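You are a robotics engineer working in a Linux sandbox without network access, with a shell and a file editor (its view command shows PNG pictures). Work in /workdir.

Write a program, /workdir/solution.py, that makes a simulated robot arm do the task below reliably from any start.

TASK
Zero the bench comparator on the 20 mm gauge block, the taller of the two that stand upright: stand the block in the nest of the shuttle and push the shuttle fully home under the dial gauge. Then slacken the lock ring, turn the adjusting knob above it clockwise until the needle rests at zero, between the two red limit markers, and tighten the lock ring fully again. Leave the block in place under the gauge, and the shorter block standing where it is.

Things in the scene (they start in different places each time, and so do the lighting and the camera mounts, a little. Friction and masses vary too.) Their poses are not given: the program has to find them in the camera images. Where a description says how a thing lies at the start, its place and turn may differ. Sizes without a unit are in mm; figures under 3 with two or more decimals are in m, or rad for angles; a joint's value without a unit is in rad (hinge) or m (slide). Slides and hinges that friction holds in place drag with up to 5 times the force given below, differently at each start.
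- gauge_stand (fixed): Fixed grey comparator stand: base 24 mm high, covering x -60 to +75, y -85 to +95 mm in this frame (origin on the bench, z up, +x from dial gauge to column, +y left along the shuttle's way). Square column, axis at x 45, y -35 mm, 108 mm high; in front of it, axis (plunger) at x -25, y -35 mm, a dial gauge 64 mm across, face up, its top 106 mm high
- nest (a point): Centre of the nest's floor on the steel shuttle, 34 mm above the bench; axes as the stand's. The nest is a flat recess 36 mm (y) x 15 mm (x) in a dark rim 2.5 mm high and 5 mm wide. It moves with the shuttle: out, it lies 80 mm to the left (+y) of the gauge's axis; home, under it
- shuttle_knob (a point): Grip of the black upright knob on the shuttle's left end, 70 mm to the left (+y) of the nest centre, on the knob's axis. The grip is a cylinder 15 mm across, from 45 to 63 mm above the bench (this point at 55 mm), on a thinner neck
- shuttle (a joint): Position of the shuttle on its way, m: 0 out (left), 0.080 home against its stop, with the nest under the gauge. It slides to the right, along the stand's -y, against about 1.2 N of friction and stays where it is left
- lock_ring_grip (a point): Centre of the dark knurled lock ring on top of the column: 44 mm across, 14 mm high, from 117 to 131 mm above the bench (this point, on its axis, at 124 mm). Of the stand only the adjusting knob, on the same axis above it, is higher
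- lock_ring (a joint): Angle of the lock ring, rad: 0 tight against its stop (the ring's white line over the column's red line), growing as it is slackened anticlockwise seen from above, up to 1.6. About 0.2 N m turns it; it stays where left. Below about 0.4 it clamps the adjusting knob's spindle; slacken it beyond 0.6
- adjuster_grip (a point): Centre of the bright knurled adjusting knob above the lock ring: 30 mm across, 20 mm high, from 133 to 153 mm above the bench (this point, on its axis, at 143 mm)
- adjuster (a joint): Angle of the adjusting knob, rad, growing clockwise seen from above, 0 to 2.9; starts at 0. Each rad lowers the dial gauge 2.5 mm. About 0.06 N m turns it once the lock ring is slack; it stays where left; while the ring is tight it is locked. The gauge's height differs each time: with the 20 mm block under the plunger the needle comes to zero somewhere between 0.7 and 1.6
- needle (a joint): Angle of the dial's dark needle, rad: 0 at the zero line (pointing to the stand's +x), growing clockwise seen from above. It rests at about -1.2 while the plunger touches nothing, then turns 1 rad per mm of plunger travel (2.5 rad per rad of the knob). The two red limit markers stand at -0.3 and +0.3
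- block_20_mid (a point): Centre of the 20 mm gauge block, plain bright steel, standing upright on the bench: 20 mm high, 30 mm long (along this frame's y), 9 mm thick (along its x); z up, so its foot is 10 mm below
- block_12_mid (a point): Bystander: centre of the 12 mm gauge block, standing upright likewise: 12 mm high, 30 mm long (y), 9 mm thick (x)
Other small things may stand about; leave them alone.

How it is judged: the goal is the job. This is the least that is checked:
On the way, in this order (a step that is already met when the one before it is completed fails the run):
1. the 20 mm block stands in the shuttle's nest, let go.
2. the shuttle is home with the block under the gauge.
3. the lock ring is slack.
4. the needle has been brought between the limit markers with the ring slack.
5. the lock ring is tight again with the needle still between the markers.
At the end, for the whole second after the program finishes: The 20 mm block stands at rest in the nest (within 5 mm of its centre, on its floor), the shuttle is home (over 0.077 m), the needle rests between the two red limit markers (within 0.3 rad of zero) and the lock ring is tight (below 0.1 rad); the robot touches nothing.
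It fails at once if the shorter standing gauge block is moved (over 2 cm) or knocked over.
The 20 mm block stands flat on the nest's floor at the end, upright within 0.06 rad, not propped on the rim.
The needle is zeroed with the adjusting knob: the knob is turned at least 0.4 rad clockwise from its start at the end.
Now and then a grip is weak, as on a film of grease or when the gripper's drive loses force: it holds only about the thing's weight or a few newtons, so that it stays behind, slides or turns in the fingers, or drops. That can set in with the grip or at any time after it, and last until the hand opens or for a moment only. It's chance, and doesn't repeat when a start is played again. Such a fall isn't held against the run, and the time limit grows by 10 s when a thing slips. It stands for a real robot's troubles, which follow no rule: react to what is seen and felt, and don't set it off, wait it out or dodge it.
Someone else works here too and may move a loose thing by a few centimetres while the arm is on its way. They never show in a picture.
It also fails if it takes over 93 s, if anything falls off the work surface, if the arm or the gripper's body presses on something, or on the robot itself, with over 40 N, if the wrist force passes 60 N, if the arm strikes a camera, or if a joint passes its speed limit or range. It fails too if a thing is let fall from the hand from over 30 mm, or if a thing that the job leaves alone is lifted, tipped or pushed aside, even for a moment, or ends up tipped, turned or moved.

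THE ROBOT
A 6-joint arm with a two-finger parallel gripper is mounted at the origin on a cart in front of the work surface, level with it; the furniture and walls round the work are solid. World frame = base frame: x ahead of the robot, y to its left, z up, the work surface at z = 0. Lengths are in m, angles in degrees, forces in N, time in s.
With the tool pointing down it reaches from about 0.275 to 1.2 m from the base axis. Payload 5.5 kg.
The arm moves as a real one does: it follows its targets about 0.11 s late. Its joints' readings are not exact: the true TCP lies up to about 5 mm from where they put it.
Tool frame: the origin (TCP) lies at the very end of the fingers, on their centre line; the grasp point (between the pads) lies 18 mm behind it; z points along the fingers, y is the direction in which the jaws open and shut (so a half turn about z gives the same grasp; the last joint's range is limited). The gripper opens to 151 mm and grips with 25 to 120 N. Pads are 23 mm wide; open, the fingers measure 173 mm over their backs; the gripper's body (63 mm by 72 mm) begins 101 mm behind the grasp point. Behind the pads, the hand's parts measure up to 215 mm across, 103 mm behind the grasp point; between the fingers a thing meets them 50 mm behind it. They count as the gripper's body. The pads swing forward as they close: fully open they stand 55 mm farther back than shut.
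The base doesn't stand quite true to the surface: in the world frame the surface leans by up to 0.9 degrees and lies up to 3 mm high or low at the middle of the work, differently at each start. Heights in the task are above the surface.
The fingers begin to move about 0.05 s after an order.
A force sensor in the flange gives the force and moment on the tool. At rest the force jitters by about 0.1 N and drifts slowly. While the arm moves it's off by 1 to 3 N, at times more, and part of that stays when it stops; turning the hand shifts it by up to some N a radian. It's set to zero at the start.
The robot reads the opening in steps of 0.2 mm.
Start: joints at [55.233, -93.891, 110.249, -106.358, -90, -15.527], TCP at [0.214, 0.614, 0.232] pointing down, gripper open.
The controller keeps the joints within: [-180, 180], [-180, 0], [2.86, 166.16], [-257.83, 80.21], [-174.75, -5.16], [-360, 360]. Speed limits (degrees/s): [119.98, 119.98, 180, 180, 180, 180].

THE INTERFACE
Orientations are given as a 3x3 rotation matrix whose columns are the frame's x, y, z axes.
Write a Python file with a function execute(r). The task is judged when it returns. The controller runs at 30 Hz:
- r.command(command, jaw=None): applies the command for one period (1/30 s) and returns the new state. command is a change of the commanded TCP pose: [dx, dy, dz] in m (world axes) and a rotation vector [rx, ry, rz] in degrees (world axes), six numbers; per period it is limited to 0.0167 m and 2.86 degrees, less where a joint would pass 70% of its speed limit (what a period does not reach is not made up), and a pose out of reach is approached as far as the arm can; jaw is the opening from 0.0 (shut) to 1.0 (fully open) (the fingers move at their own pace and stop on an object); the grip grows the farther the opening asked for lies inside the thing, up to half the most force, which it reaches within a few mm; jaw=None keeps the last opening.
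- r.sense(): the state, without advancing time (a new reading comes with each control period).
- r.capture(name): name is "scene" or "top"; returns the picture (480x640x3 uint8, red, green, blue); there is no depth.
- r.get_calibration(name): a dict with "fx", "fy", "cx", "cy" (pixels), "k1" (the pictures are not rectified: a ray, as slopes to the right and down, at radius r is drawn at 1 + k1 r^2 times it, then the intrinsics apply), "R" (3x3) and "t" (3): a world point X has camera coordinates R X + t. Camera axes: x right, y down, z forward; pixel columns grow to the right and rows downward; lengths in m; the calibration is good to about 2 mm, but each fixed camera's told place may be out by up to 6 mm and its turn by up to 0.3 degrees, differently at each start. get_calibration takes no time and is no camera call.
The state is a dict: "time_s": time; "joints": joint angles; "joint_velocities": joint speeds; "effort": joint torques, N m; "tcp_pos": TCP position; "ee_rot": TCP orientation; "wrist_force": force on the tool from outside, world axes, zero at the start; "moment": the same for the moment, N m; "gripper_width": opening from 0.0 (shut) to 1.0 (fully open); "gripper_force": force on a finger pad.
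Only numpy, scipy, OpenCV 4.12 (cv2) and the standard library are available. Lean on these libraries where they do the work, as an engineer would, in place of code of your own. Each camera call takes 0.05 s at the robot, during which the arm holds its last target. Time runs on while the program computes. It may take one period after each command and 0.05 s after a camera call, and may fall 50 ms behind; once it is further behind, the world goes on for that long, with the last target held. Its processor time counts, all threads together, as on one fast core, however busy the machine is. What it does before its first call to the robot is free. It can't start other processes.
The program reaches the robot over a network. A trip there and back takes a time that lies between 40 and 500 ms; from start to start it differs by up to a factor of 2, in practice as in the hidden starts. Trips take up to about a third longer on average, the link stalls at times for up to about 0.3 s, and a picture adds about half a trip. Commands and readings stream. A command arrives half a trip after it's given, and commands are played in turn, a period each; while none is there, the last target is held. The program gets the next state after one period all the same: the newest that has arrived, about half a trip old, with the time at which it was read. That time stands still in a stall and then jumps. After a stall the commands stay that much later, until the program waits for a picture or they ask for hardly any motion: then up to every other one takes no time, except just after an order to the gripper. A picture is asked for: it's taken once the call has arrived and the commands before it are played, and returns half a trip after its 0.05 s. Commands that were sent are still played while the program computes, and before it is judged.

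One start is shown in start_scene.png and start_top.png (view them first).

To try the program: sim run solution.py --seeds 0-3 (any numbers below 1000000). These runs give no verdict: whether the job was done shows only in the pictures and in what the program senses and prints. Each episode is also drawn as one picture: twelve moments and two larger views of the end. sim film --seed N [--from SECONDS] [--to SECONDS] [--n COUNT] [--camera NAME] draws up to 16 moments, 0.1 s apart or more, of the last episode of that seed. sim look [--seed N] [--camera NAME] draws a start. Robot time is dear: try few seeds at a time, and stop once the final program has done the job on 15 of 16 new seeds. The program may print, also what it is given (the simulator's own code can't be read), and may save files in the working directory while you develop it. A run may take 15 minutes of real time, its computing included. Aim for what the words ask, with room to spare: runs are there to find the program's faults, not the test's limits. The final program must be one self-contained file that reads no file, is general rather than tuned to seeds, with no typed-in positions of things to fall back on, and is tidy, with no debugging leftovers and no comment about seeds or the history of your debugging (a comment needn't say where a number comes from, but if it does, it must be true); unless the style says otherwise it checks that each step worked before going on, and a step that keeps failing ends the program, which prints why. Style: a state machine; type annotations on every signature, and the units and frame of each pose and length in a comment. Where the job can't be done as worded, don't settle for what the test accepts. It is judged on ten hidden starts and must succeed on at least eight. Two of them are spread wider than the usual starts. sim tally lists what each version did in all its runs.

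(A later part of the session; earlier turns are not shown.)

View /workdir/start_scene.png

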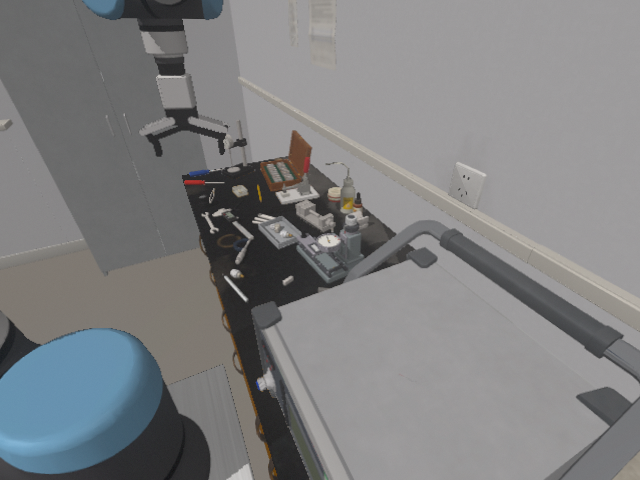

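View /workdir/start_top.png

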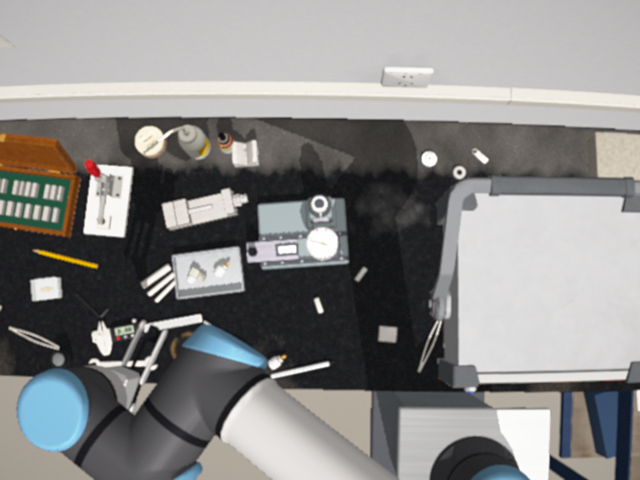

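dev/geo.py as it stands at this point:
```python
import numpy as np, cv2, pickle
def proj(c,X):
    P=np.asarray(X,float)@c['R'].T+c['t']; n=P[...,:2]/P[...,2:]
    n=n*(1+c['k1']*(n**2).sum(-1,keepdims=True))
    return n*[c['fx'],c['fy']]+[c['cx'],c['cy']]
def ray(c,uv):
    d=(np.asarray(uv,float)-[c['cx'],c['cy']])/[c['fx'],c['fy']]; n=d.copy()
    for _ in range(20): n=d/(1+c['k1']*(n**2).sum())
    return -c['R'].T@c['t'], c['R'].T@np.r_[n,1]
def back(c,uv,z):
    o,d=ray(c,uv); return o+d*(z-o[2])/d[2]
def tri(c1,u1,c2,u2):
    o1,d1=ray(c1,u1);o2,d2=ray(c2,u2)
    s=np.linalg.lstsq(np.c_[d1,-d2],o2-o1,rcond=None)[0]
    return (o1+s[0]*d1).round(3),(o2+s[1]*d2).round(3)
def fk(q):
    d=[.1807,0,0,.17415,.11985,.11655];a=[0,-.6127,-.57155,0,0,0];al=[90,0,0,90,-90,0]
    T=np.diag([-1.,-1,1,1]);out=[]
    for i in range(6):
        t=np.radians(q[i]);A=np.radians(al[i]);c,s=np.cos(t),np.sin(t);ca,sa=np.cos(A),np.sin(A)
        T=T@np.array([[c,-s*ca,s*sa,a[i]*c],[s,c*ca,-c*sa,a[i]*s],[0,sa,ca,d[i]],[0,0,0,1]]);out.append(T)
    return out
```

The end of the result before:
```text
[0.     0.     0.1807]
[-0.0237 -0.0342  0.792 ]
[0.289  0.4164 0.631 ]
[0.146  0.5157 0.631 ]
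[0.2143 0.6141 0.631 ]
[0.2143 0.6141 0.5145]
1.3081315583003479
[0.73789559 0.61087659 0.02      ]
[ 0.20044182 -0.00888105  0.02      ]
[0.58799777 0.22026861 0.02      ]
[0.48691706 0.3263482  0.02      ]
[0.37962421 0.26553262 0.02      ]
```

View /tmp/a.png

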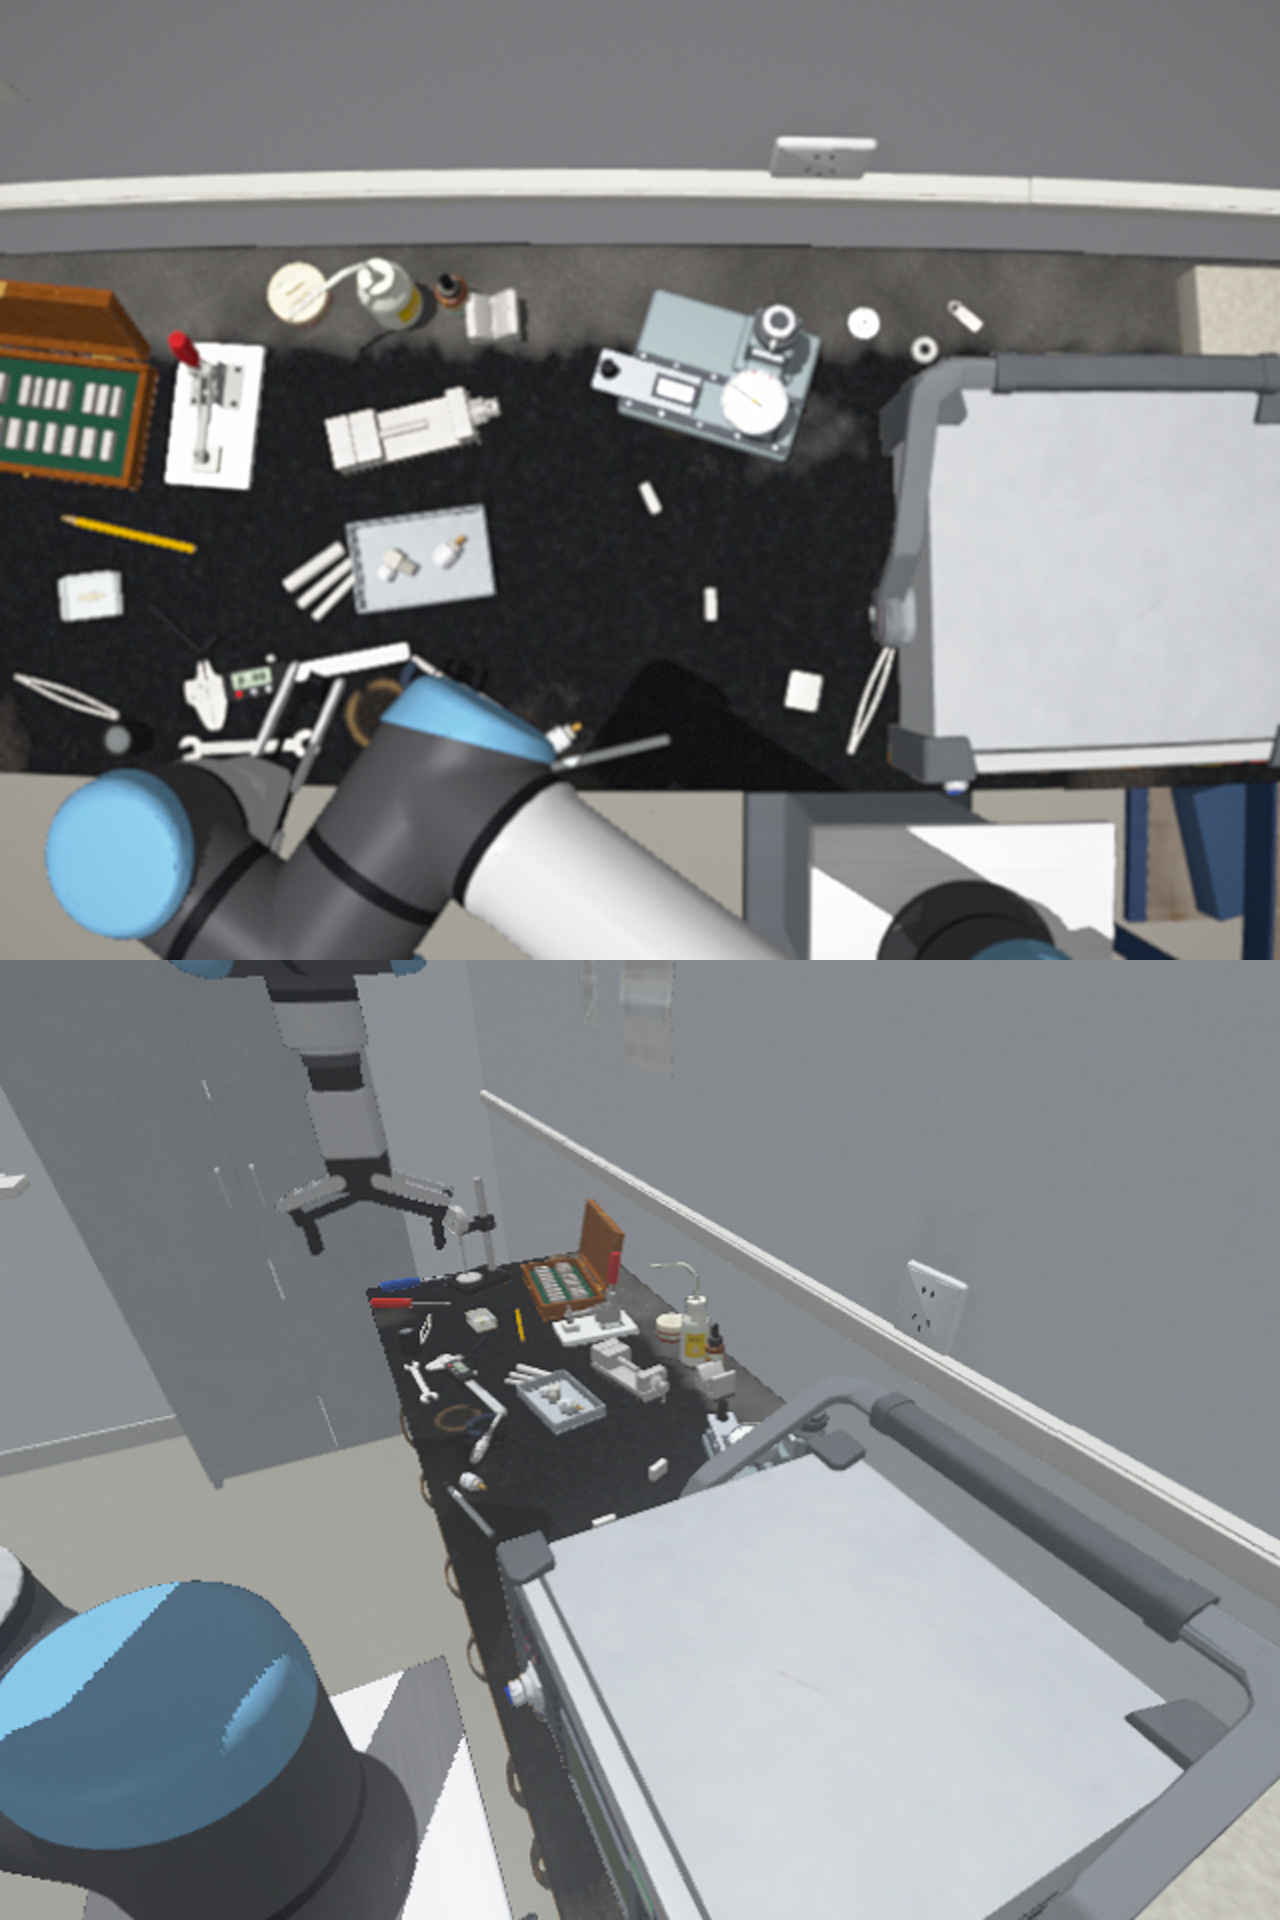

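```bash
cd /workdir; cat > dev/avg.py <<'E'
import sys;sys.path.insert(0,'dev')
from geo import *
from scipy import optimize, ndimage
d=pickle.load(open('data/g0.pkl','rb')); c=d['ctop']
for a,b in [((932,760),(525,595)),((940,408),(838,487)),((1000,372),(885,450)),((895,615),(690,530))]:
    print(tri(c,np.array(a)/2,d['cscene'],np.array(b)/2))
print('wall',back(c,(350,122),0))
def samp(g,X):
    uv=proj(c,X); return ndimage.map_coordinates(g,[uv[...,1],uv[...,0]],order=1)
def W(p,L):
    cs,sn=np.cos(p[2]),np.sin(p[2])
    return np.stack([p[0]+cs*L[...,0]-sn*L[...,1],p[1]+sn*L[...,0]+cs*L[...,1],L[...,2]],-1)
gx,gy=np.meshgrid(np.arange(-13,13.1,1),np.arange(-24,24.1,1))
L=np.c_[gx.ravel()-25,gy.ravel()+45,np.full(gx.size,35)]/1e3
T=((abs(gx)<7.5)&(abs(gy)<18)).ravel()*1.
ax,ay=np.meshgrid(np.arange(-13,13.1,1),np.arange(-13,13.1,1))
L2=np.c_[ax.ravel()-25,ay.ravel()+115,np.full(ax.size,63)]/1e3; T2=(np.hypot(ax,ay)>7.5).ravel()*1.
acc=[]
for i in range(3,15):
    im=cv2.imread(f'pics/look_{i}.png'); g=im.astype(np.float32).mean(2)
    yy,xx=np.mgrid[-20:21,-20:21]; t=(np.hypot(xx,yy)<16).astype(np.float32)
    m=cv2.matchTemplate(g[130:300,250:450],t,cv2.TM_CCOEFF); v,u=np.unravel_index(m.argmax(),m.shape)
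    D=back(c,(u+270,v+150),.106)
    def f(p): return -np.corrcoef(samp(g,W(p,L)),T)[0,1]-.5*np.corrcoef(samp(g,W(p,L2)),T2)[0,1]
    ps=[np.r_[D[:2]-W([0,0,a],np.array([-.025,-.035,0]))[:2],a] for a in np.arange(-.7,.7,.02)]
    p=min(ps,key=f); r=optimize.minimize(f,p,method='Nelder-Mead',options=dict(initial_simplex=p+np.r_[[[0,0,0]],np.diag([.001,.001,.01])],xatol=1e-5)); p=r.x
    print(i-3,p.round(4),r.fun)
    Y,X=np.meshgrid(np.arange(140,-100,-.25),np.arange(100,-80,-.25))
    o=[]
    for z in (34,106,153):
        uv=proj(c,W(p,np.stack([X,Y,X*0+z],-1)/1e3)).astype(np.float32)
        o.append(cv2.remap(im,uv[...,0],uv[...,1],cv2.INTER_CUBIC))
    acc.append(o)
a=np.mean(acc,0).astype(np.uint8)
cv2.imwrite('/tmp/a.png',np.vstack([np.hstack(a[:2]),np.hstack([a[2],acc[3][1]])]))
E
python3 dev/avg.py
```

View /tmp/a.png

```text
(array([0.236, 0.073, 0.19 ]), array([0.236, 0.073, 0.19 ]))
(array([0.549, 0.065, 0.203]), array([0.554, 0.062, 0.205]))
(array([0.57 , 0.024, 0.265]), array([0.567, 0.027, 0.264]))
(array([0.365, 0.105, 0.184]), array([0.403, 0.087, 0.188]))
wall [0.75898104 0.27475859 0.        ]
0 [ 0.6086  0.2506 -0.2439] -1.211993254834461
1 [0.6057 0.2997 0.3427] -1.2708620849733103
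2 [ 0.5864  0.2694 -0.1653] -1.1393482094741252
3 [0.571  0.4495 0.1476] -0.5557606039854455
4 [0.5568 0.4558 0.5168] -0.38330760556103516
5 [ 0.5618  0.3692 -0.6812] -0.551100778870988
6 [ 0.6032  0.3765 -0.3325] -0.3878463758670355
7 [ 0.6473  0.2684 -0.0854] -1.2290007795648321
8 [0.5312 0.4146 0.055 ] -0.6331920844297053
9 [0.6031 0.404  0.0764] -0.41348618550065297
10 [ 0.6243  0.2491 -0.1251] -1.1662828985787912
11 [ 0.5517  0.2313 -0.251 ] -1.2342512888704038
```

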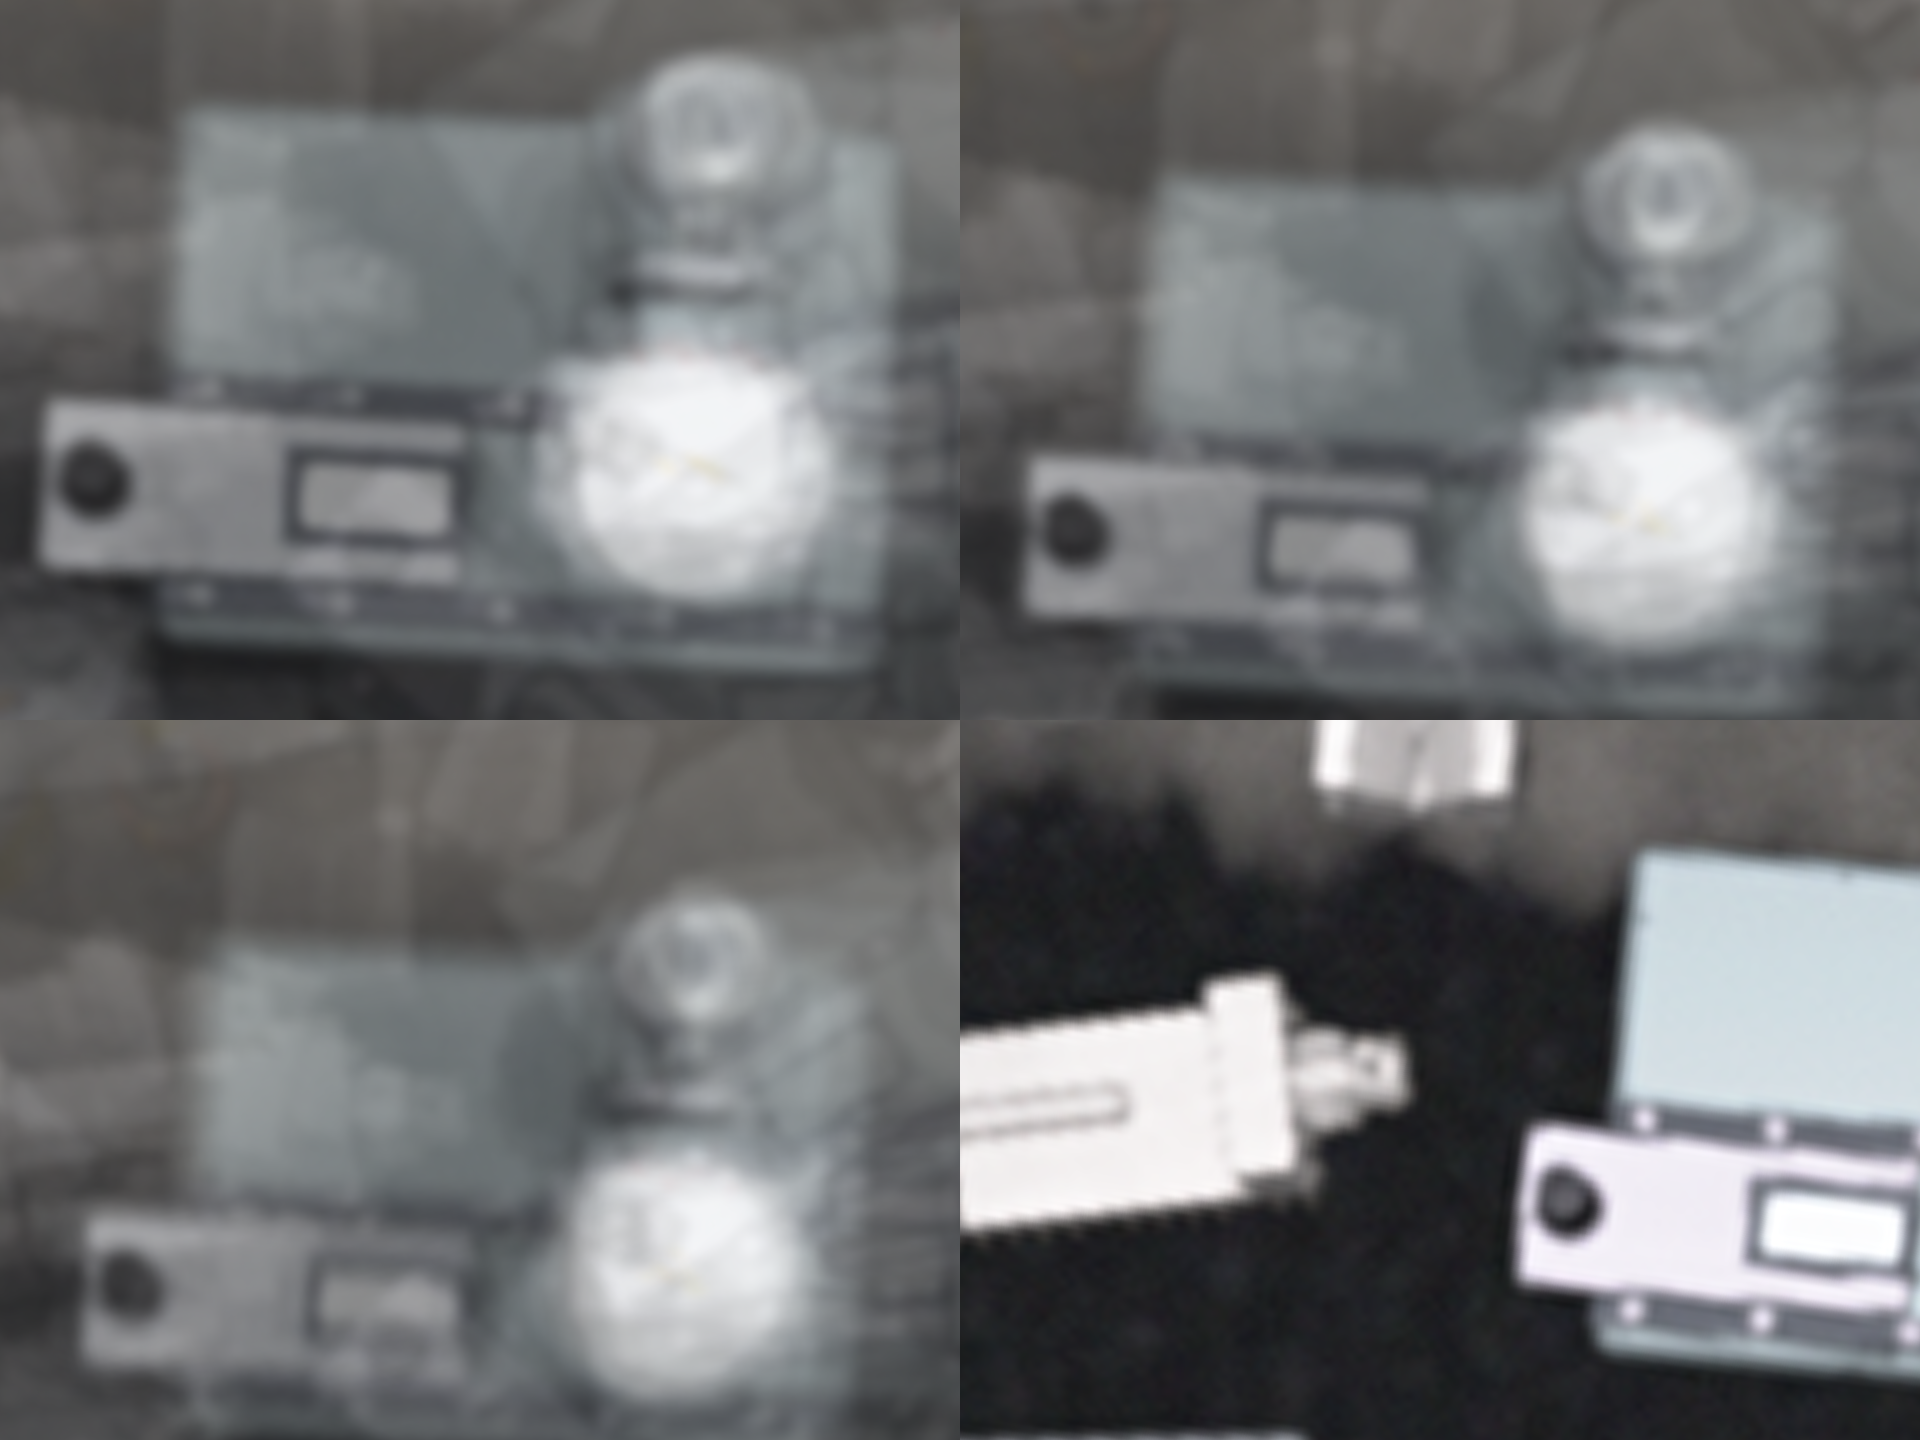

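```bash
cd /workdir; cat > dev/p0_head.py <<'E'
from __future__ import annotations

from dataclasses import dataclass
from enum import Enum, auto
from typing import Any, Callable

import cv2
import numpy as np
from scipy import ndimage, optimize
from scipy.spatial.transform import Rotation

Array = np.ndarray
cv2.setNumThreads(1)

NEST = np.array([-0.025, 0.045, 0.034])
DIAL = np.array([-0.025, -0.035, 0.104])
KNOB_TOP = np.array([0.045, -0.035, 0.153])
SHUTTLE_KNOB = NEST + [0.0, 0.070, 0.021]
class StepFailed(Exception):
    pass
E
cat > dev/p1_vision.py <<'E'
def turn_z(angle: float) -> Array:
    """Matrix of a turn by `angle` (rad) about the vertical."""
    c, s = np.cos(angle), np.sin(angle)
    return np.array([[c, -s, 0.0], [s, c, 0.0], [0.0, 0.0, 1.0]])


def grid(half_x: float, half_y: float, step: float) -> tuple[Array, Array]:
    """Flat x and y (m) of a grid centred on zero."""
    x, y = np.meshgrid(np.arange(-half_x, half_x + step / 2, step), np.arange(-half_y, half_y + step / 2, step))
    return x.ravel(), y.ravel()


def inside(distance: Array) -> Array:
    """How much of a blurred pixel a shape covers at a signed distance (m, negative inside) from its edge."""
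    return 0.5 - 0.5 * np.tanh(distance / 0.002)


def box(x: Array, y: Array, half_x: float, half_y: float) -> Array:
    """Blurred picture of a centred rectangle; all lengths in m."""
    return inside(np.abs(x) - half_x) * inside(np.abs(y) - half_y)


def correlation(a: Array, b: Array) -> Array:
    """Normalised correlation along the last axis."""
    a = a - a.mean(-1, keepdims=True)
    b = b - b.mean(-1, keepdims=True)
    return (a * b).sum(-1) / np.sqrt((a * a).sum(-1) * (b * b).sum(-1) + 1e-9)


class Picture:
    """A camera picture that is read at world points (m, world frame as this camera's calibration has it)."""

    def __init__(self, rgb: Array, calibration: dict[str, Any]) -> None:
        self.rgb = rgb.astype(np.float32)
        self.grey = self.rgb.mean(2)
        self.cal = calibration

    def pixels(self, points: Array) -> Array:
        c = self.cal
        local = points @ np.asarray(c["R"]).T + c["t"]
        slope = local[..., :2] / local[..., 2:]
        slope = slope * (1 + c["k1"] * (slope ** 2).sum(-1, keepdims=True))
        return slope * [c["fx"], c["fy"]] + [c["cx"], c["cy"]]

    def read(self, points: Array, layer: Array | None = None) -> Array:
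        """Grey level (or `layer`, an image of the same size) at the points."""
        uv = self.pixels(points)
        image = self.grey if layer is None else layer
        return ndimage.map_coordinates(image, [uv[..., 1], uv[..., 0]], order=1, mode="nearest")

    def plan(self, height: float) -> tuple[Array, Array]:
        """World points of a level 2 mm grid at `height` (m) over the work area, and their grey levels."""
        x, y = np.meshgrid(np.arange(0.2, 0.8, PLAN_STEP), np.arange(0.0, 0.7, PLAN_STEP), indexing="ij")
        points = np.stack([x, y, np.full_like(x, height)], -1)
        uv = self.pixels(points).astype(np.float32)
        return points, cv2.remap(self.grey, uv, None, cv2.INTER_LINEAR)

    def at_height(self, point: Array, height: float) -> Array:
        """The point at `height` (m) on the line of sight through `point`."""
        eye = -np.asarray(self.cal["R"]).T @ self.cal["t"]
        return eye + (point - eye) * (height - eye[2]) / (point[2] - eye[2])


PLAN_STEP = 0.002


@dataclass
class Pattern:
    """A level patch of expected brightness: offsets (m, the thing's own axes) and a value for each."""

    offsets: Array
    values: Array

    @staticmethod
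    def draw(half_x: float, half_y: float, shade: Callable[[Array, Array], Array], step: float = 0.001) -> Pattern:
        x, y = grid(half_x, half_y, step)
        return Pattern(np.c_[x, y, np.zeros_like(x)], shade(x, y))

    def score(self, picture: Picture, centre: Array, yaw: float, layer: Array | None = None) -> Array:
        """Correlation with the picture for one centre (m, world) or many, at `yaw` (rad)."""
        points = centre[..., None, :] + self.offsets @ turn_z(yaw).T
        return correlation(picture.read(points, layer), self.values)

    def fit(self, picture: Picture, centre: Array, yaw: float, reach: float = 0.004, turn: bool = False,
            layer: Array | None = None) -> tuple[Array, float, float]:
        """Best centre (m, world), yaw (rad) and correlation within about `reach` (m) of a guess."""
        x, y = grid(reach, reach, 0.002)
        guesses = centre + np.c_[x, y, np.zeros_like(x)]
        start = guesses[self.score(picture, guesses, yaw, layer).argmax()]

        def pose(p: Array) -> tuple[Array, float]:
            return start + [p[0] * 0.001, p[1] * 0.001, 0.0], yaw + (p[2] * 0.04 if turn else 0.0)

        n = 3 if turn else 2
        best = optimize.minimize(lambda p: -self.score(picture, *pose(p), layer), np.zeros(n), method="Nelder-Mead",
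                                 options={"initial_simplex": np.eye(n + 1, n, -1), "xatol": 0.05, "fatol": 1e-3})
        return *pose(best.x), -float(best.fun)


def shade_nest(x: Array, y: Array) -> Array:
    """The bright floor in its dark rim; x, y in m from the nest's centre, stand axes."""
    return box(x, y, 0.0075, 0.018) + 0.8 * (1 - box(x, y, 0.0125, 0.023)) * inside(-y - 0.024)


def shade_shuttle(x: Array, y: Array) -> Array:
    """The empty shuttle between its dark rails; x, y in m from the nest's centre, stand axes."""
    return shade_nest(x, y) * box(x, y - 0.029, 0.020, 0.053) * (1 - inside(np.hypot(x, y - 0.070) - 0.009))


NEST_PATTERN = Pattern.draw(0.015, 0.023, shade_nest)
DIAL_PATTERN = Pattern.draw(0.036, 0.036, lambda x, y: inside(np.hypot(x, y) - 0.031), 0.003)
HUB_PATTERN = Pattern.draw(0.008, 0.008, lambda x, y: inside(np.hypot(x, y) - 0.0025))
KNOB_PATTERN = Pattern.draw(0.013, 0.013, lambda x, y: inside(np.abs(np.hypot(x, y) - 0.012) - 0.0035))
SHUTTLE_KNOB_PATTERN = Pattern.draw(0.011, 0.011, lambda x, y: 1 - inside(np.hypot(x, y) - 0.0078))
BLOCK_PATTERN = Pattern.draw(0.012, 0.022, lambda x, y: box(x, y, 0.0048, 0.0152))


@dataclass
class Stand:
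    """The stand as the top camera sees it: points in m (camera's world frame), yaw of its +x in rad."""

    nest: Array
    dial: Array
    knob_top: Array
    yaw: float


def find_hub(picture: Picture, near: Array) -> tuple[Array, float]:
    """The needle's yellow hub (m, camera's world frame) near a guess, and its correlation."""
    yellow = picture.rgb[..., :2].mean(2) - picture.rgb[..., 2]
    hub, _, score = HUB_PATTERN.fit(picture, near, 0.0, layer=yellow)
    return hub, score


def find_stand(picture: Picture) -> Stand:
    """Finds the empty shuttle with the dial beside it, then fits the nest, the dial and the knob singly."""
    points, plan = picture.plan(NEST[2])
    x, y = (v.reshape(87, 87).T for v in grid(0.086, 0.086, PLAN_STEP))
    candidates = []
    for yaw in np.radians(np.arange(-60, 61, 5)):
        u, v = x * np.cos(yaw) + y * np.sin(yaw), y * np.cos(yaw) - x * np.sin(yaw)
        mask = (np.abs(u) < 0.024) & (v > -0.023) & (v < 0.082)
        shade = shade_shuttle(u, v)
        response = cv2.filter2D(plan, -1, ((shade - shade[mask].mean()) * mask).astype(np.float32))
        pattern = Pattern(np.c_[u[mask], v[mask], 0 * u[mask]], shade[mask])
        for _ in range(3):
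            i, j = np.unravel_index(response.argmax(), response.shape)
            response[max(i - 15, 0):i + 15, max(j - 15, 0):j + 15] = 0
            dial = points[i, j] + turn_z(yaw) @ (DIAL - NEST)
            score = pattern.score(picture, points[i, j], yaw) + 0.5 * DIAL_PATTERN.score(picture, dial, yaw)
            candidates.append((score, yaw, points[i, j]))
    _, yaw, nest = max(candidates, key=lambda c: c[0])
    nest, _, nest_score = NEST_PATTERN.fit(picture, nest + [0.0, 0.0, 0.001], yaw)
    nest[2] = NEST[2]
    dial, _, _ = DIAL_PATTERN.fit(picture, nest + turn_z(yaw) @ (DIAL - NEST), yaw, reach=0.008)
    dial, hub_score = find_hub(picture, dial)
    grip, _, _ = SHUTTLE_KNOB_PATTERN.fit(picture, nest + turn_z(yaw) @ (SHUTTLE_KNOB - NEST), yaw, reach=0.006)
    yaw = float(np.arctan2(dial[0] - grip[0], grip[1] - dial[1]))
    expected = nest + turn_z(yaw) @ (KNOB_TOP - NEST)
    knob, _, knob_score = KNOB_PATTERN.fit(picture, expected, yaw)
    print('DBG', np.round([nest_score,hub_score,knob_score,yaw],3), (turn_z(-yaw)@(knob-expected)*1e3).round(1), (turn_z(-yaw)@(dial-nest)*1e3).round(1),(turn_z(-yaw)@(grip-nest)*1e3).round(1))
    if min(nest_score, hub_score, knob_score) < 0.5 or np.linalg.norm(knob - expected) > 0.007:
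        raise StepFailed("the stand was not recognised in the top picture")
    return Stand(nest, dial, knob, yaw)


def read_needle(picture: Picture, stand: Stand) -> float | None:
    """The needle's angle (rad, clockwise from the zero line), or None if the dial can't be read."""
    hub, hub_score = find_hub(picture, stand.dial)
    angles = np.arange(-1.9, 2.4, 0.01)
    radii = np.arange(0.007, 0.0241, 0.001)
    way = np.c_[np.cos(stand.yaw - angles), np.sin(stand.yaw - angles), 0 * angles]
    side = np.c_[-way[:, 1], way[:, 0], 0 * angles] * 0.0035
    line = hub + radii[:, None, None] * way
    beside = np.minimum(picture.read(line + side), picture.read(line - side))
    darkness = np.mean((beside - picture.read(line)) / (beside + 1.0), axis=0)
    best = darkness.argmax()
    rival = darkness[np.abs(angles - angles[best]) > 0.35].max()
    print('DBG needle', round(hub_score,2), darkness[best].round(3), rival.round(3), angles[best].round(2))
    if hub_score < 0.5 or darkness[best] < max(0.015, 2 * rival):
        return None
    weight = np.clip(darkness - 0.5 * darkness[best], 0, None)
    return float(angles @ weight / weight.sum())


@dataclass
class Block:
    """A standing block: centre of its top (m, camera's world frame) and the heading of its thickness (rad)."""

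    top: Array
    yaw: float
    score: float


def find_blocks(picture: Picture, stand: Stand) -> list[Block]:
    """Lone bright 30 x 9 mm tops on the bench round the stand, best match first."""
    points, plan = picture.plan(0.016)
    bench = cv2.medianBlur(np.clip(plan, 0, 255).astype(np.uint8), 25).astype(np.float32)
    count, labels, stats, _ = cv2.connectedComponentsWithStats((plan > 1.5 * bench + 25).astype(np.uint8))
    layer = np.sqrt(picture.grey)
    blocks = []
    for label in range(1, count):
        if not 35 <= stats[label, cv2.CC_STAT_AREA] <= 190:
            continue
        blob = points[labels == label]
        centre = blob.mean(0)
        local = turn_z(-stand.yaw) @ (centre - stand.nest) + NEST
        on_stand = -0.062 < local[0] and -0.09 < local[1] < 0.13
        if on_stand or local[0] > 0.06 or np.linalg.norm(local[:2]) > 0.42:
            continue
        across = np.linalg.eigh(np.cov(blob[:, :2].T))[1][:, 0]
        block = Block(*BLOCK_PATTERN.fit(picture, centre, np.arctan2(across[1], across[0]), 0.002, True, layer))
        if block.score > 0.6:
            blocks.append(block)
    return sorted(blocks, key=lambda b: -b.score)
E
for s in $(seq 12 59); do sim look --seed $s --camera top; done | tail -1
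cat > dev/tv.py <<'E'
import pickle,time,sys
exec(open('dev/p0_head.py').read().replace('from __future__ import annotations','')+'\n'+open('dev/p1_vision.py').read().replace('-> Pattern','-> "Pattern"'))
c=pickle.load(open('data/g0.pkl','rb'))['ctop']
for s,f in [(-1,'start_top.png')]+[(i-3,f'pics/look_{i}.png') for i in range(3,15)]+[(i-15,f'pics/look_{i}.png') for i in range(27,75)]:
    P=Picture(cv2.imread(f)[...,::-1],c); t=time.time(); print('---',s)
    try: S=find_stand(P)
    except StepFailed as e: print(e); continue
    n=read_needle(P,S);B=find_blocks(P,S)
    print(S.knob_top[:2].round(3),round(n or 0,2),[(*(b.top[:2].round(3).tolist()),round(b.score,2)) for b in B],round(time.time()-t,2))
E
python3 dev/tv.py
```

```text
picture: /workdir/pics/look_74.png
--- -1
DBG [0.954 0.967 0.972 0.072] [-2.6  7.9  0. ] [ -1.3 -72.6  70. ] [-1.3 67.8 21. ]
the stand was not recognised in the top picture
--- 0
DBG [ 0.929  0.955  0.982 -0.277] [-0.7 -0.6  0. ] [ -1.5 -79.3  70. ] [-1.5 68.2 21. ]
DBG needle 0.95 0.073 0.011 -1.21
[0.64  0.205] -1.21 [(0.381, 0.265, 0.95), (0.488, 0.327, 0.95), (0.732, 0.609, 0.71), (0.248, 0.416, 0.66)] 0.3
--- 1
DBG [0.98  0.962 0.972 0.297] [-2.3  1.2  0. ] [ -2.6 -77.6  70. ] [-2.6 70.6 21. ]
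DBG needle 0.96 0.117 0.015 -1.22
[0.655 0.279] -1.23 [(0.357, 0.36, 0.95), (0.479, 0.258, 0.95), (0.714, 0.025, 0.87), (0.446, 0.683, 0.75), (0.269, 0.437, 0.69)] 0.28
--- 2
DBG [ 0.946  0.966  0.953 -0.199] [-2.7  6.1  0. ] [ -1.6 -72.9  70. ] [-1.6 66.9 21. ]
DBG needle 0.97 0.085 0.035 -1.23
[0.621 0.234] -1.22 [(0.407, 0.267, 0.96), (0.469, 0.364, 0.95), (0.68, 0.531, 0.88), (0.264, 0.421, 0.72)] 0.3
--- 3
DBG [0.959 0.918 0.304 0.077] [15.  -2.1  0. ] [ -2.2 -67.4  70. ] [-2.2 68.3 21. ]
the stand was not recognised in the top picture
--- 4
DBG [ 0.953  0.987  0.987 -0.209] [0.3 9.2 0. ] [ -0.4 -69.5  70. ] [-0.4 67.9 21. ]
the stand was not recognised in the top picture
--- 5
DBG [ 0.922  0.986  0.946 -0.092] [-2.1  3.   0. ] [ -1.1 -75.5  70. ] [-1.1 67.8 21. ]
DBG needle 0.99 0.1 0.024 -1.22
[0.604 0.228] -1.22 [(0.4, 0.247, 0.96), (0.46, 0.423, 0.96), (0.252, 0.426, 0.72)] 0.29
--- 6
DBG [ 0.946  0.993  0.965 -0.074] [-3.2  1.2  0. ] [ -2.  -77.6  70. ] [-2.  68.3 21. ]
DBG needle 0.99 0.129 0.029 -1.23
[0.632 0.222] -1.23 [(0.457, 0.254, 0.97), (0.394, 0.217, 0.97), (0.27, 0.438, 0.73)] 0.25
--- 7
DBG [ 0.97   0.983  0.99  -0.135] [-2.1 -3.8  0. ] [ -2.7 -81.3  70. ] [-2.7 69.5 21. ]
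DBG needle 0.98 0.123 0.026 -1.21
[0.682 0.224] -1.21 [(0.388, 0.299, 0.95), (0.512, 0.289, 0.94), (0.713, 0.52, 0.69), (0.752, 0.66, 0.67), (0.694, 0.56, 0.66), (0.694, 0.56, 0.66), (0.269, 0.449, 0.63)] 0.29
--- 8
DBG [0.937 0.974 0.977 0.217] [-1.1 -0.1  0. ] [ -1.3 -78.4  70. ] [-1.3 68.9 21. ]
DBG needle 0.97 0.11 0.023 -1.21
[0.618 0.266] -1.21 [(0.344, 0.275, 0.96), (0.332, 0.334, 0.94), (0.686, 0.029, 0.91), (0.419, 0.675, 0.75)] 0.29
--- 9
DBG [0.948 0.993 0.957 0.183] [-1.6  9.2  0. ] [ -1.6 -69.1  70. ] [-1.6 68.4 21. ]
the stand was not recognised in the top picture
--- 10
DBG [ 0.966  0.958  0.963 -0.165] [-3.4  7.7  0. ] [ -1.8 -70.   70. ] [-1.8 67.8 21. ]
the stand was not recognised in the top picture
--- 11
DBG [ 0.957  0.968  0.972 -0.261] [0.9 0.9 0. ] [ -0.2 -77.4  70. ] [-0.2 69.2 21. ]
DBG needle 0.97 0.079 0.025 -1.22
[0.587 0.188] -1.22 [(0.372, 0.289, 0.96), (0.45, 0.322, 0.95), (0.231, 0.425, 0.81)] 0.24
--- 12
DBG [ 0.923  0.984  0.973 -0.203] [-2.2 10.2  0. ] [ -1.2 -68.2  70. ] [-1.2 66.4 21. ]
the stand was not recognised in the top picture
--- 13
DBG [ 0.946  0.962  0.991 -0.118] [-2.4  9.7  0. ] [ -2.3 -70.5  70. ] [-2.3 68.  21. ]
the stand was not recognised in the top picture
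--- 14
DBG [0.988 0.97  0.975 0.264] [1.  8.8 0. ] [ -0.2 -69.9  70. ] [-0.2 70.4 21. ]
the stand was not recognised in the top picture
--- 15
DBG [ 0.96   0.991  0.973 -0.246] [ 0.3 10.4  0. ] [ -0.8 -68.7  70. ] [-0.8 68.6 21. ]
the stand was not recognised in the top picture
--- 16
DBG [ 0.957  0.982  0.961 -0.061] [-3.1  3.6  0. ] [ -2.1 -75.   70. ] [-2.1 68.9 21. ]
DBG needle 0.98 0.155 0.024 -1.22
[0.684 0.179] -1.22 [(0.401, 0.347, 0.96), (0.372, 0.279, 0.96), (0.7, 0.479, 0.72), (0.683, 0.518, 0.61), (0.696, 0.518, 0.6)] 0.27
--- 17
DBG [ 0.96   0.982  0.986 -0.049] [-1.3  2.8  0. ] [ -2.  -75.9  70. ] [-2.  68.7 21. ]
DBG needle 0.98 0.092 0.025 -1.2
[0.579 0.284] -1.21 [(0.373, 0.333, 0.97), (0.34, 0.279, 0.96), (0.388, 0.672, 0.84), (0.4, 0.687, 0.84), (0.442, 0.67, 0.79), (0.264, 0.424, 0.72)] 0.3
--- 18
DBG [ 0.982  0.955  0.958 -0.218] [-2.   9.3  0. ] [ -1.3 -70.1  70. ] [-1.3 68.1 21. ]
the stand was not recognised in the top picture
--- 19
DBG [ 0.979  0.968  0.972 -0.225] [-2.2  1.5  0. ] [ -1.  -77.6  70. ] [-1.  66.4 21. ]
DBG needle 0.97 0.08 0.022 -1.23
[0.601 0.293] -1.23 [(0.33, 0.358, 0.97), (0.496, 0.222, 0.95), (0.373, 0.669, 0.83), (0.384, 0.684, 0.83), (0.424, 0.668, 0.79), (0.252, 0.428, 0.7)] 0.31
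--- 20
DBG [0.518 0.965 0.965 0.042] [-3.1  4.3  0. ] [ -2.1 -73.4  70. ] [-2.1 68.8 21. ]
DBG needle 0.96 0.069 0.02 -1.2
[0.656 0.214] -1.2 [(0.426, 0.217, 0.96), (0.396, 0.357, 0.95), (0.472, 0.526, 0.62)] 0.27
--- 21
DBG [ 0.968  0.982  0.951 -0.251] [-1.5  6.3  0. ] [ -1.  -71.9  70. ] [-1.  66.3 21. ]
DBG needle 0.98 0.133 0.032 -1.22
[0.595 0.296] -1.22 [(0.358, 0.231, 0.96), (0.396, 0.301, 0.96), (0.373, 0.682, 0.83), (0.425, 0.679, 0.79), (0.241, 0.446, 0.72), (0.663, 0.533, 0.61)] 0.29
--- 22
DBG [0.906 0.98  0.965 0.093] [-2.7  3.2  0. ] [ -1.3 -76.2  70. ] [-1.3 68.5 21. ]
DBG needle 0.98 0.089 0.02 -1.22
[0.598 0.233] -1.22 [(0.41, 0.356, 0.96), (0.371, 0.305, 0.96), (0.24, 0.426, 0.7)] 0.29
--- 23
DBG [ 0.965  0.961  0.968 -0.242] [-2.9  5.3  0. ] [ -1.6 -72.9  70. ] [-1.6 67.7 21. ]
DBG needle 0.96 0.065 0.016 -1.21
[0.679 0.211] -1.21 [(0.355, 0.316, 0.95), (0.488, 0.36, 0.95), (0.753, 0.635, 0.71), (0.27, 0.445, 0.7), (0.661, 0.078, 0.62)] 0.28
--- 24
DBG [0.977 0.989 0.974 0.024] [-2.3  3.9  0. ] [ -2.6 -74.9  70. ] [-2.6 69.8 21. ]
DBG needle 0.99 0.158 0.035 -1.21
[0.696 0.216] -1.21 [(0.498, 0.307, 0.96), (0.384, 0.21, 0.96), (0.702, -0.003, 0.92), (0.701, 0.108, 0.61)] 0.32
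--- 25
DBG [ 0.948  0.988  0.971 -0.079] [-2.3 -1.2  0. ] [ -1.2 -79.5  70. ] [-1.2 68.  21. ]
DBG needle 0.99 0.074 0.011 -1.23
[0.643 0.265] -1.23 [(0.408, 0.274, 0.96), (0.44, 0.226, 0.96), (0.45, 0.682, 0.79), (0.272, 0.441, 0.67), (0.688, 0.535, 0.62)] 0.27
--- 26
DBG [0.806 0.978 0.967 0.159] [-1.9 11.   0. ] [ -1.4 -67.5  70. ] [-1.4 66.8 21. ]
the stand was not recognised in the top picture
--- 27
DBG [ 0.924  0.977  0.954 -0.11 ] [-3.4  9.3  0. ] [ -1.8 -69.   70. ] [-1.8 68.5 21. ]
the stand was not recognised in the top picture
--- 28
DBG [ 0.961  0.988  0.976 -0.227] [-0.5  0.9  0. ] [ -1.2 -76.6  70. ] [-1.2 69.1 21. ]
DBG needle 0.99 0.093 0.04 -1.21
[0.586 0.231] -1.21 [(0.344, 0.374, 0.95), (0.417, 0.319, 0.95), (0.252, 0.446, 0.68), (0.676, 0.554, 0.63), (0.216, 0.042, 0.63)] 0.28
--- 29
DBG [ 0.945  0.964  0.973 -0.125] [-1.3  3.5  0. ] [ -0.9 -75.4  70. ] [-0.9 67.6 21. ]
DBG needle 0.96 0.087 0.021 -1.22
[0.559 0.302] -1.22 [(0.344, 0.3, 0.96), (0.437, 0.143, 0.94), (0.364, 0.666, 0.84), (0.377, 0.681, 0.82), (0.407, 0.676, 0.67)] 0.3
--- 30
DBG [0.591 0.963 0.975 0.056] [-1.6  6.1  0. ] [ -0.7 -72.3  70. ] [-0.7 68.4 21. ]
DBG needle 0.96 0.057 0.014 -1.21
[0.555 0.21 ] -1.21 [(0.402, 0.233, 0.96), (0.372, 0.299, 0.96), (0.394, 0.075, 0.78)] 0.24
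--- 31
DBG [0.916 0.981 0.914 0.016] [-2.6  3.1  0. ] [ -2.2 -73.7  70. ] [-2.2 69.1 21. ]
DBG needle 0.98 0.14 0.031 -1.21
[0.696 0.241] -1.21 [(0.376, 0.324, 0.96), (0.49, 0.283, 0.95), (0.686, 0.026, 0.92), (0.698, 0.495, 0.78), (0.267, 0.432, 0.69), (0.682, 0.535, 0.63), (0.684, 0.133, 0.62), (0.694, 0.535, 0.61)] 0.33
--- 32
DBG [ 0.954  0.989  0.964 -0.087] [-1.5  8.6  0. ] [ -1.2 -69.8  70. ] [-1.2 68.1 21. ]
the stand was not recognised in the top picture
--- 33
DBG [ 0.817  0.987  0.953 -0.114] [-1.7  1.1  0. ] [ -1.5 -77.7  70. ] [-1.5 67.9 21. ]
DBG needle 0.99 0.111 0.025 -1.2
[0.646 0.21 ] -1.2 [(0.367, 0.314, 0.96), (0.302, 0.293, 0.95), (0.669, 0.473, 0.77), (0.231, 0.412, 0.7), (0.703, 0.645, 0.64)] 0.33
--- 34
DBG [0.964 0.989 0.982 0.125] [-2.7  3.5  0. ] [ -1.9 -76.2  70. ] [-1.9 68.4 21. ]
DBG needle 0.99 0.118 0.032 -1.24
[0.534 0.286] -1.24 [(0.372, 0.325, 0.98), (0.384, 0.248, 0.97), (0.387, 0.672, 0.84), (0.439, 0.671, 0.78), (0.266, 0.425, 0.73)] 0.23
--- 35
DBG [0.973 0.963 0.968 0.281] [-2.1  0.3  0. ] [ -1.8 -78.6  70. ] [-1.8 69.  21. ]
DBG needle 0.96 0.115 0.026 -1.22
[0.676 0.283] -1.24 [(0.358, 0.235, 0.96), (0.493, 0.246, 0.95), (0.682, 0.016, 0.91), (0.32, 0.57, 0.77), (0.251, 0.435, 0.71)] 0.29
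--- 36
DBG [ 0.948  0.977  0.961 -0.026] [0.2 7.9 0. ] [ -0.2 -71.2  70. ] [-0.2 69.8 21. ]
the stand was not recognised in the top picture
--- 37
DBG [0.967 0.987 0.985 0.114] [-1.6  6.7  0. ] [ -0.9 -72.6  70. ] [-0.9 68.1 21. ]
DBG needle 0.99 0.093 0.021 -1.22
[0.497 0.231] -1.22 [(0.323, 0.367, 0.96), (0.335, 0.249, 0.95), (0.376, 0.666, 0.83), (0.253, 0.419, 0.68)] 0.24
--- 38
DBG [0.972 0.983 0.977 0.107] [0.4 7.1 0. ] [ -0.8 -72.1  70. ] [-0.8 69.8 21. ]
the stand was not recognised in the top picture
--- 39
DBG [ 0.956  0.979  0.989 -0.087] [-2.8  4.8  0. ] [ -2.1 -75.   70. ] [-2.1 68.9 21. ]
DBG needle 0.98 0.12 0.026 -1.22
[0.663 0.204] -1.22 [(0.406, 0.257, 0.96), (0.401, 0.203, 0.95), (0.267, 0.412, 0.69), (0.7, 0.517, 0.64)] 0.28
--- 40
DBG [ 0.942  0.976  0.978 -0.264] [0.  5.1 0. ] [ -0.8 -74.2  70. ] [-0.8 67.2 21. ]
DBG needle 0.98 0.098 0.025 -1.2
[0.586 0.265] -1.2 [(0.313, 0.311, 0.95), (0.36, 0.209, 0.95), (0.394, 0.671, 0.85), (0.382, 0.656, 0.84), (0.247, 0.418, 0.71)] 0.3
--- 41
DBG [0.959 0.959 0.977 0.214] [-0.3  5.1  0. ] [ -0.6 -73.6  70. ] [-0.6 68.2 21. ]
DBG needle 0.96 0.064 0.013 -1.2
[0.59  0.357] -1.21 [(0.376, 0.335, 0.97), (0.464, 0.176, 0.96), (0.663, 0.014, 0.89), (0.362, 0.674, 0.83), (0.26, 0.643, 0.78), (0.408, 0.68, 0.67)] 0.31
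--- 42
DBG [0.951 0.989 0.94  0.125] [-0.2  2.5  0. ] [ -0.9 -75.   70. ] [-0.9 68.4 21. ]
DBG needle 0.99 0.098 0.038 -1.2
[0.643 0.292] -1.2 [(0.346, 0.206, 0.97), (0.471, 0.292, 0.97), (0.658, 0.014, 0.91), (0.425, 0.675, 0.78), (0.239, 0.442, 0.74), (0.659, 0.12, 0.61)] 0.29
--- 43
DBG [0.966 0.979 0.977 0.232] [-3.4 10.3  0. ] [ -2.1 -68.7  70. ] [-2.1 68.8 21. ]
the stand was not recognised in the top picture
--- 44
DBG [0.83  0.97  0.984 0.312] [-1.9  9.5  0. ] [ -1.6 -69.8  70. ] [-1.6 69.5 21. ]
the stand was not recognised in the top picture
--- 45
DBG [0.951 0.979 0.982 0.222] [-0.5 -0.1  0. ] [ -0.9 -78.4  70. ] [-0.9 68.7 21. ]
DBG needle 0.98 0.119 0.044 -1.21
[0.65  0.301] -1.21 [(0.356, 0.283, 0.96), (0.446, 0.169, 0.94), (0.675, 0.023, 0.9), (0.362, 0.676, 0.82), (0.416, 0.674, 0.78), (0.242, 0.433, 0.71)] 0.3
--- 46
DBG [0.958 0.982 0.97  0.11 ] [-1.1  7.7  0. ] [ -1.5 -70.3  70. ] [-1.5 70.4 21. ]
the stand was not recognised in the top picture
--- 47
DBG [ 0.96   0.983  0.991 -0.183] [-1.1  0.7  0. ] [ -1.9 -78.7  70. ] [-1.9 69.2 21. ]
DBG needle 0.98 0.128 0.027 -1.23
[0.658 0.218] -1.23 [(0.347, 0.347, 0.96), (0.458, 0.259, 0.94), (0.701, 0.484, 0.66), (0.681, 0.523, 0.66), (0.737, 0.623, 0.65), (0.256, 0.41, 0.65)] 0.32
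--- 48
DBG [0.963 0.986 0.947 0.164] [-2.1  7.9  0. ] [ -1.4 -69.6  70. ] [-1.4 67.9 21. ]
the stand was not recognised in the top picture
--- 49
DBG [0.968 0.974 0.975 0.062] [-0.7  3.4  0. ] [ -0.4 -75.3  70. ] [-0.4 67.8 21. ]
DBG needle 0.97 0.093 0.029 -1.21
[0.573 0.315] -1.21 [(0.429, 0.295, 0.96), (0.369, 0.316, 0.94), (0.385, 0.661, 0.84), (0.25, 0.423, 0.71), (0.426, 0.674, 0.67)] 0.24
--- 50
DBG [0.932 0.957 0.96  0.281] [-2.6  4.3  0. ] [ -1.5 -75.   70. ] [-1.5 67.1 21. ]
DBG needle 0.96 0.054 0.011 -1.24
[0.55  0.335] -1.23 [(0.407, 0.299, 0.96), (0.345, 0.291, 0.95), (0.394, 0.681, 0.84), (0.382, 0.666, 0.84), (0.281, 0.636, 0.79), (0.252, 0.426, 0.69), (0.426, 0.675, 0.68)] 0.31
--- 51
DBG [ 0.973  0.983  0.969 -0.17 ] [-1.6  3.8  0. ] [ -1.4 -74.3  70. ] [-1.4 69.  21. ]
DBG needle 0.98 0.115 0.033 -1.22
[0.633 0.225] -1.22 [(0.363, 0.372, 0.95), (0.416, 0.219, 0.94), (0.265, 0.448, 0.69)] 0.26
--- 52
DBG [ 0.964  0.968  0.974 -0.272] [-1.6  8.5  0. ] [ -0.8 -70.3  70. ] [-0.8 66.9 21. ]
the stand was not recognised in the top picture
--- 53
DBG [0.963 0.963 0.988 0.264] [-1.   2.6  0. ] [ -1.  -76.9  70. ] [-1.  70.4 21. ]
DBG needle 0.96 0.118 0.031 -1.2
[0.571 0.19 ] -1.22 [(0.388, 0.218, 0.96), (0.474, 0.417, 0.95), (0.261, 0.412, 0.7), (0.21, 0.018, 0.65)] 0.23
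--- 54
DBG [0.934 0.982 0.964 0.058] [-1.4  8.7  0. ] [ -0.4 -70.   70. ] [-0.4 67.2 21. ]
the stand was not recognised in the top picture
--- 55
DBG [ 0.969  0.977  0.95  -0.108] [-0.8  1.8  0. ] [ -1.4 -75.   70. ] [-1.4 68.9 21. ]
DBG needle 0.98 0.113 0.026 -1.17
[0.685 0.238] -1.18 [(0.352, 0.221, 0.95), (0.443, 0.28, 0.95), (0.694, 0.511, 0.74), (0.725, 0.67, 0.67), (0.733, 0.648, 0.67), (0.676, 0.55, 0.65), (0.689, 0.551, 0.64), (0.688, 0.151, 0.62), (0.254, 0.434, 0.61)] 0.32
--- 56
DBG [0.93  0.978 0.963 0.179] [-2.8  5.1  0. ] [ -1.8 -73.2  70. ] [-1.8 68.9 21. ]
DBG needle 0.98 0.133 0.022 -1.21
[0.685 0.226] -1.21 [(0.368, 0.262, 0.96), (0.439, 0.387, 0.95), (0.686, 0.034, 0.91)] 0.25
--- 57
DBG [ 0.961  0.979  0.982 -0.07 ] [-0.1 10.2  0. ] [ -0.5 -69.   70. ] [-0.5 69.1 21. ]
the stand was not recognised in the top picture
--- 58
DBG [ 0.983  0.977  0.973 -0.173] [-3.1 -2.9  0. ] [ -1.9 -81.   70. ] [-1.9 68.3 21. ]
DBG needle 0.98 0.097 0.028 -1.22
[0.646 0.212] -1.22 [(0.425, 0.292, 0.97), (0.377, 0.437, 0.96), (0.263, 0.453, 0.71)] 0.27
--- 59
DBG [ 0.927  0.985  0.964 -0.039] [-1.5 -0.7  0. ] [ -1.  -78.7  70. ] [-1.  67.9 21. ]
DBG needle 0.98 0.099 0.023 -1.2
[0.571 0.241] -1.2 [(0.324, 0.291, 0.96), (0.402, 0.37, 0.96), (0.224, 0.011, 0.69)] 0.28
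```

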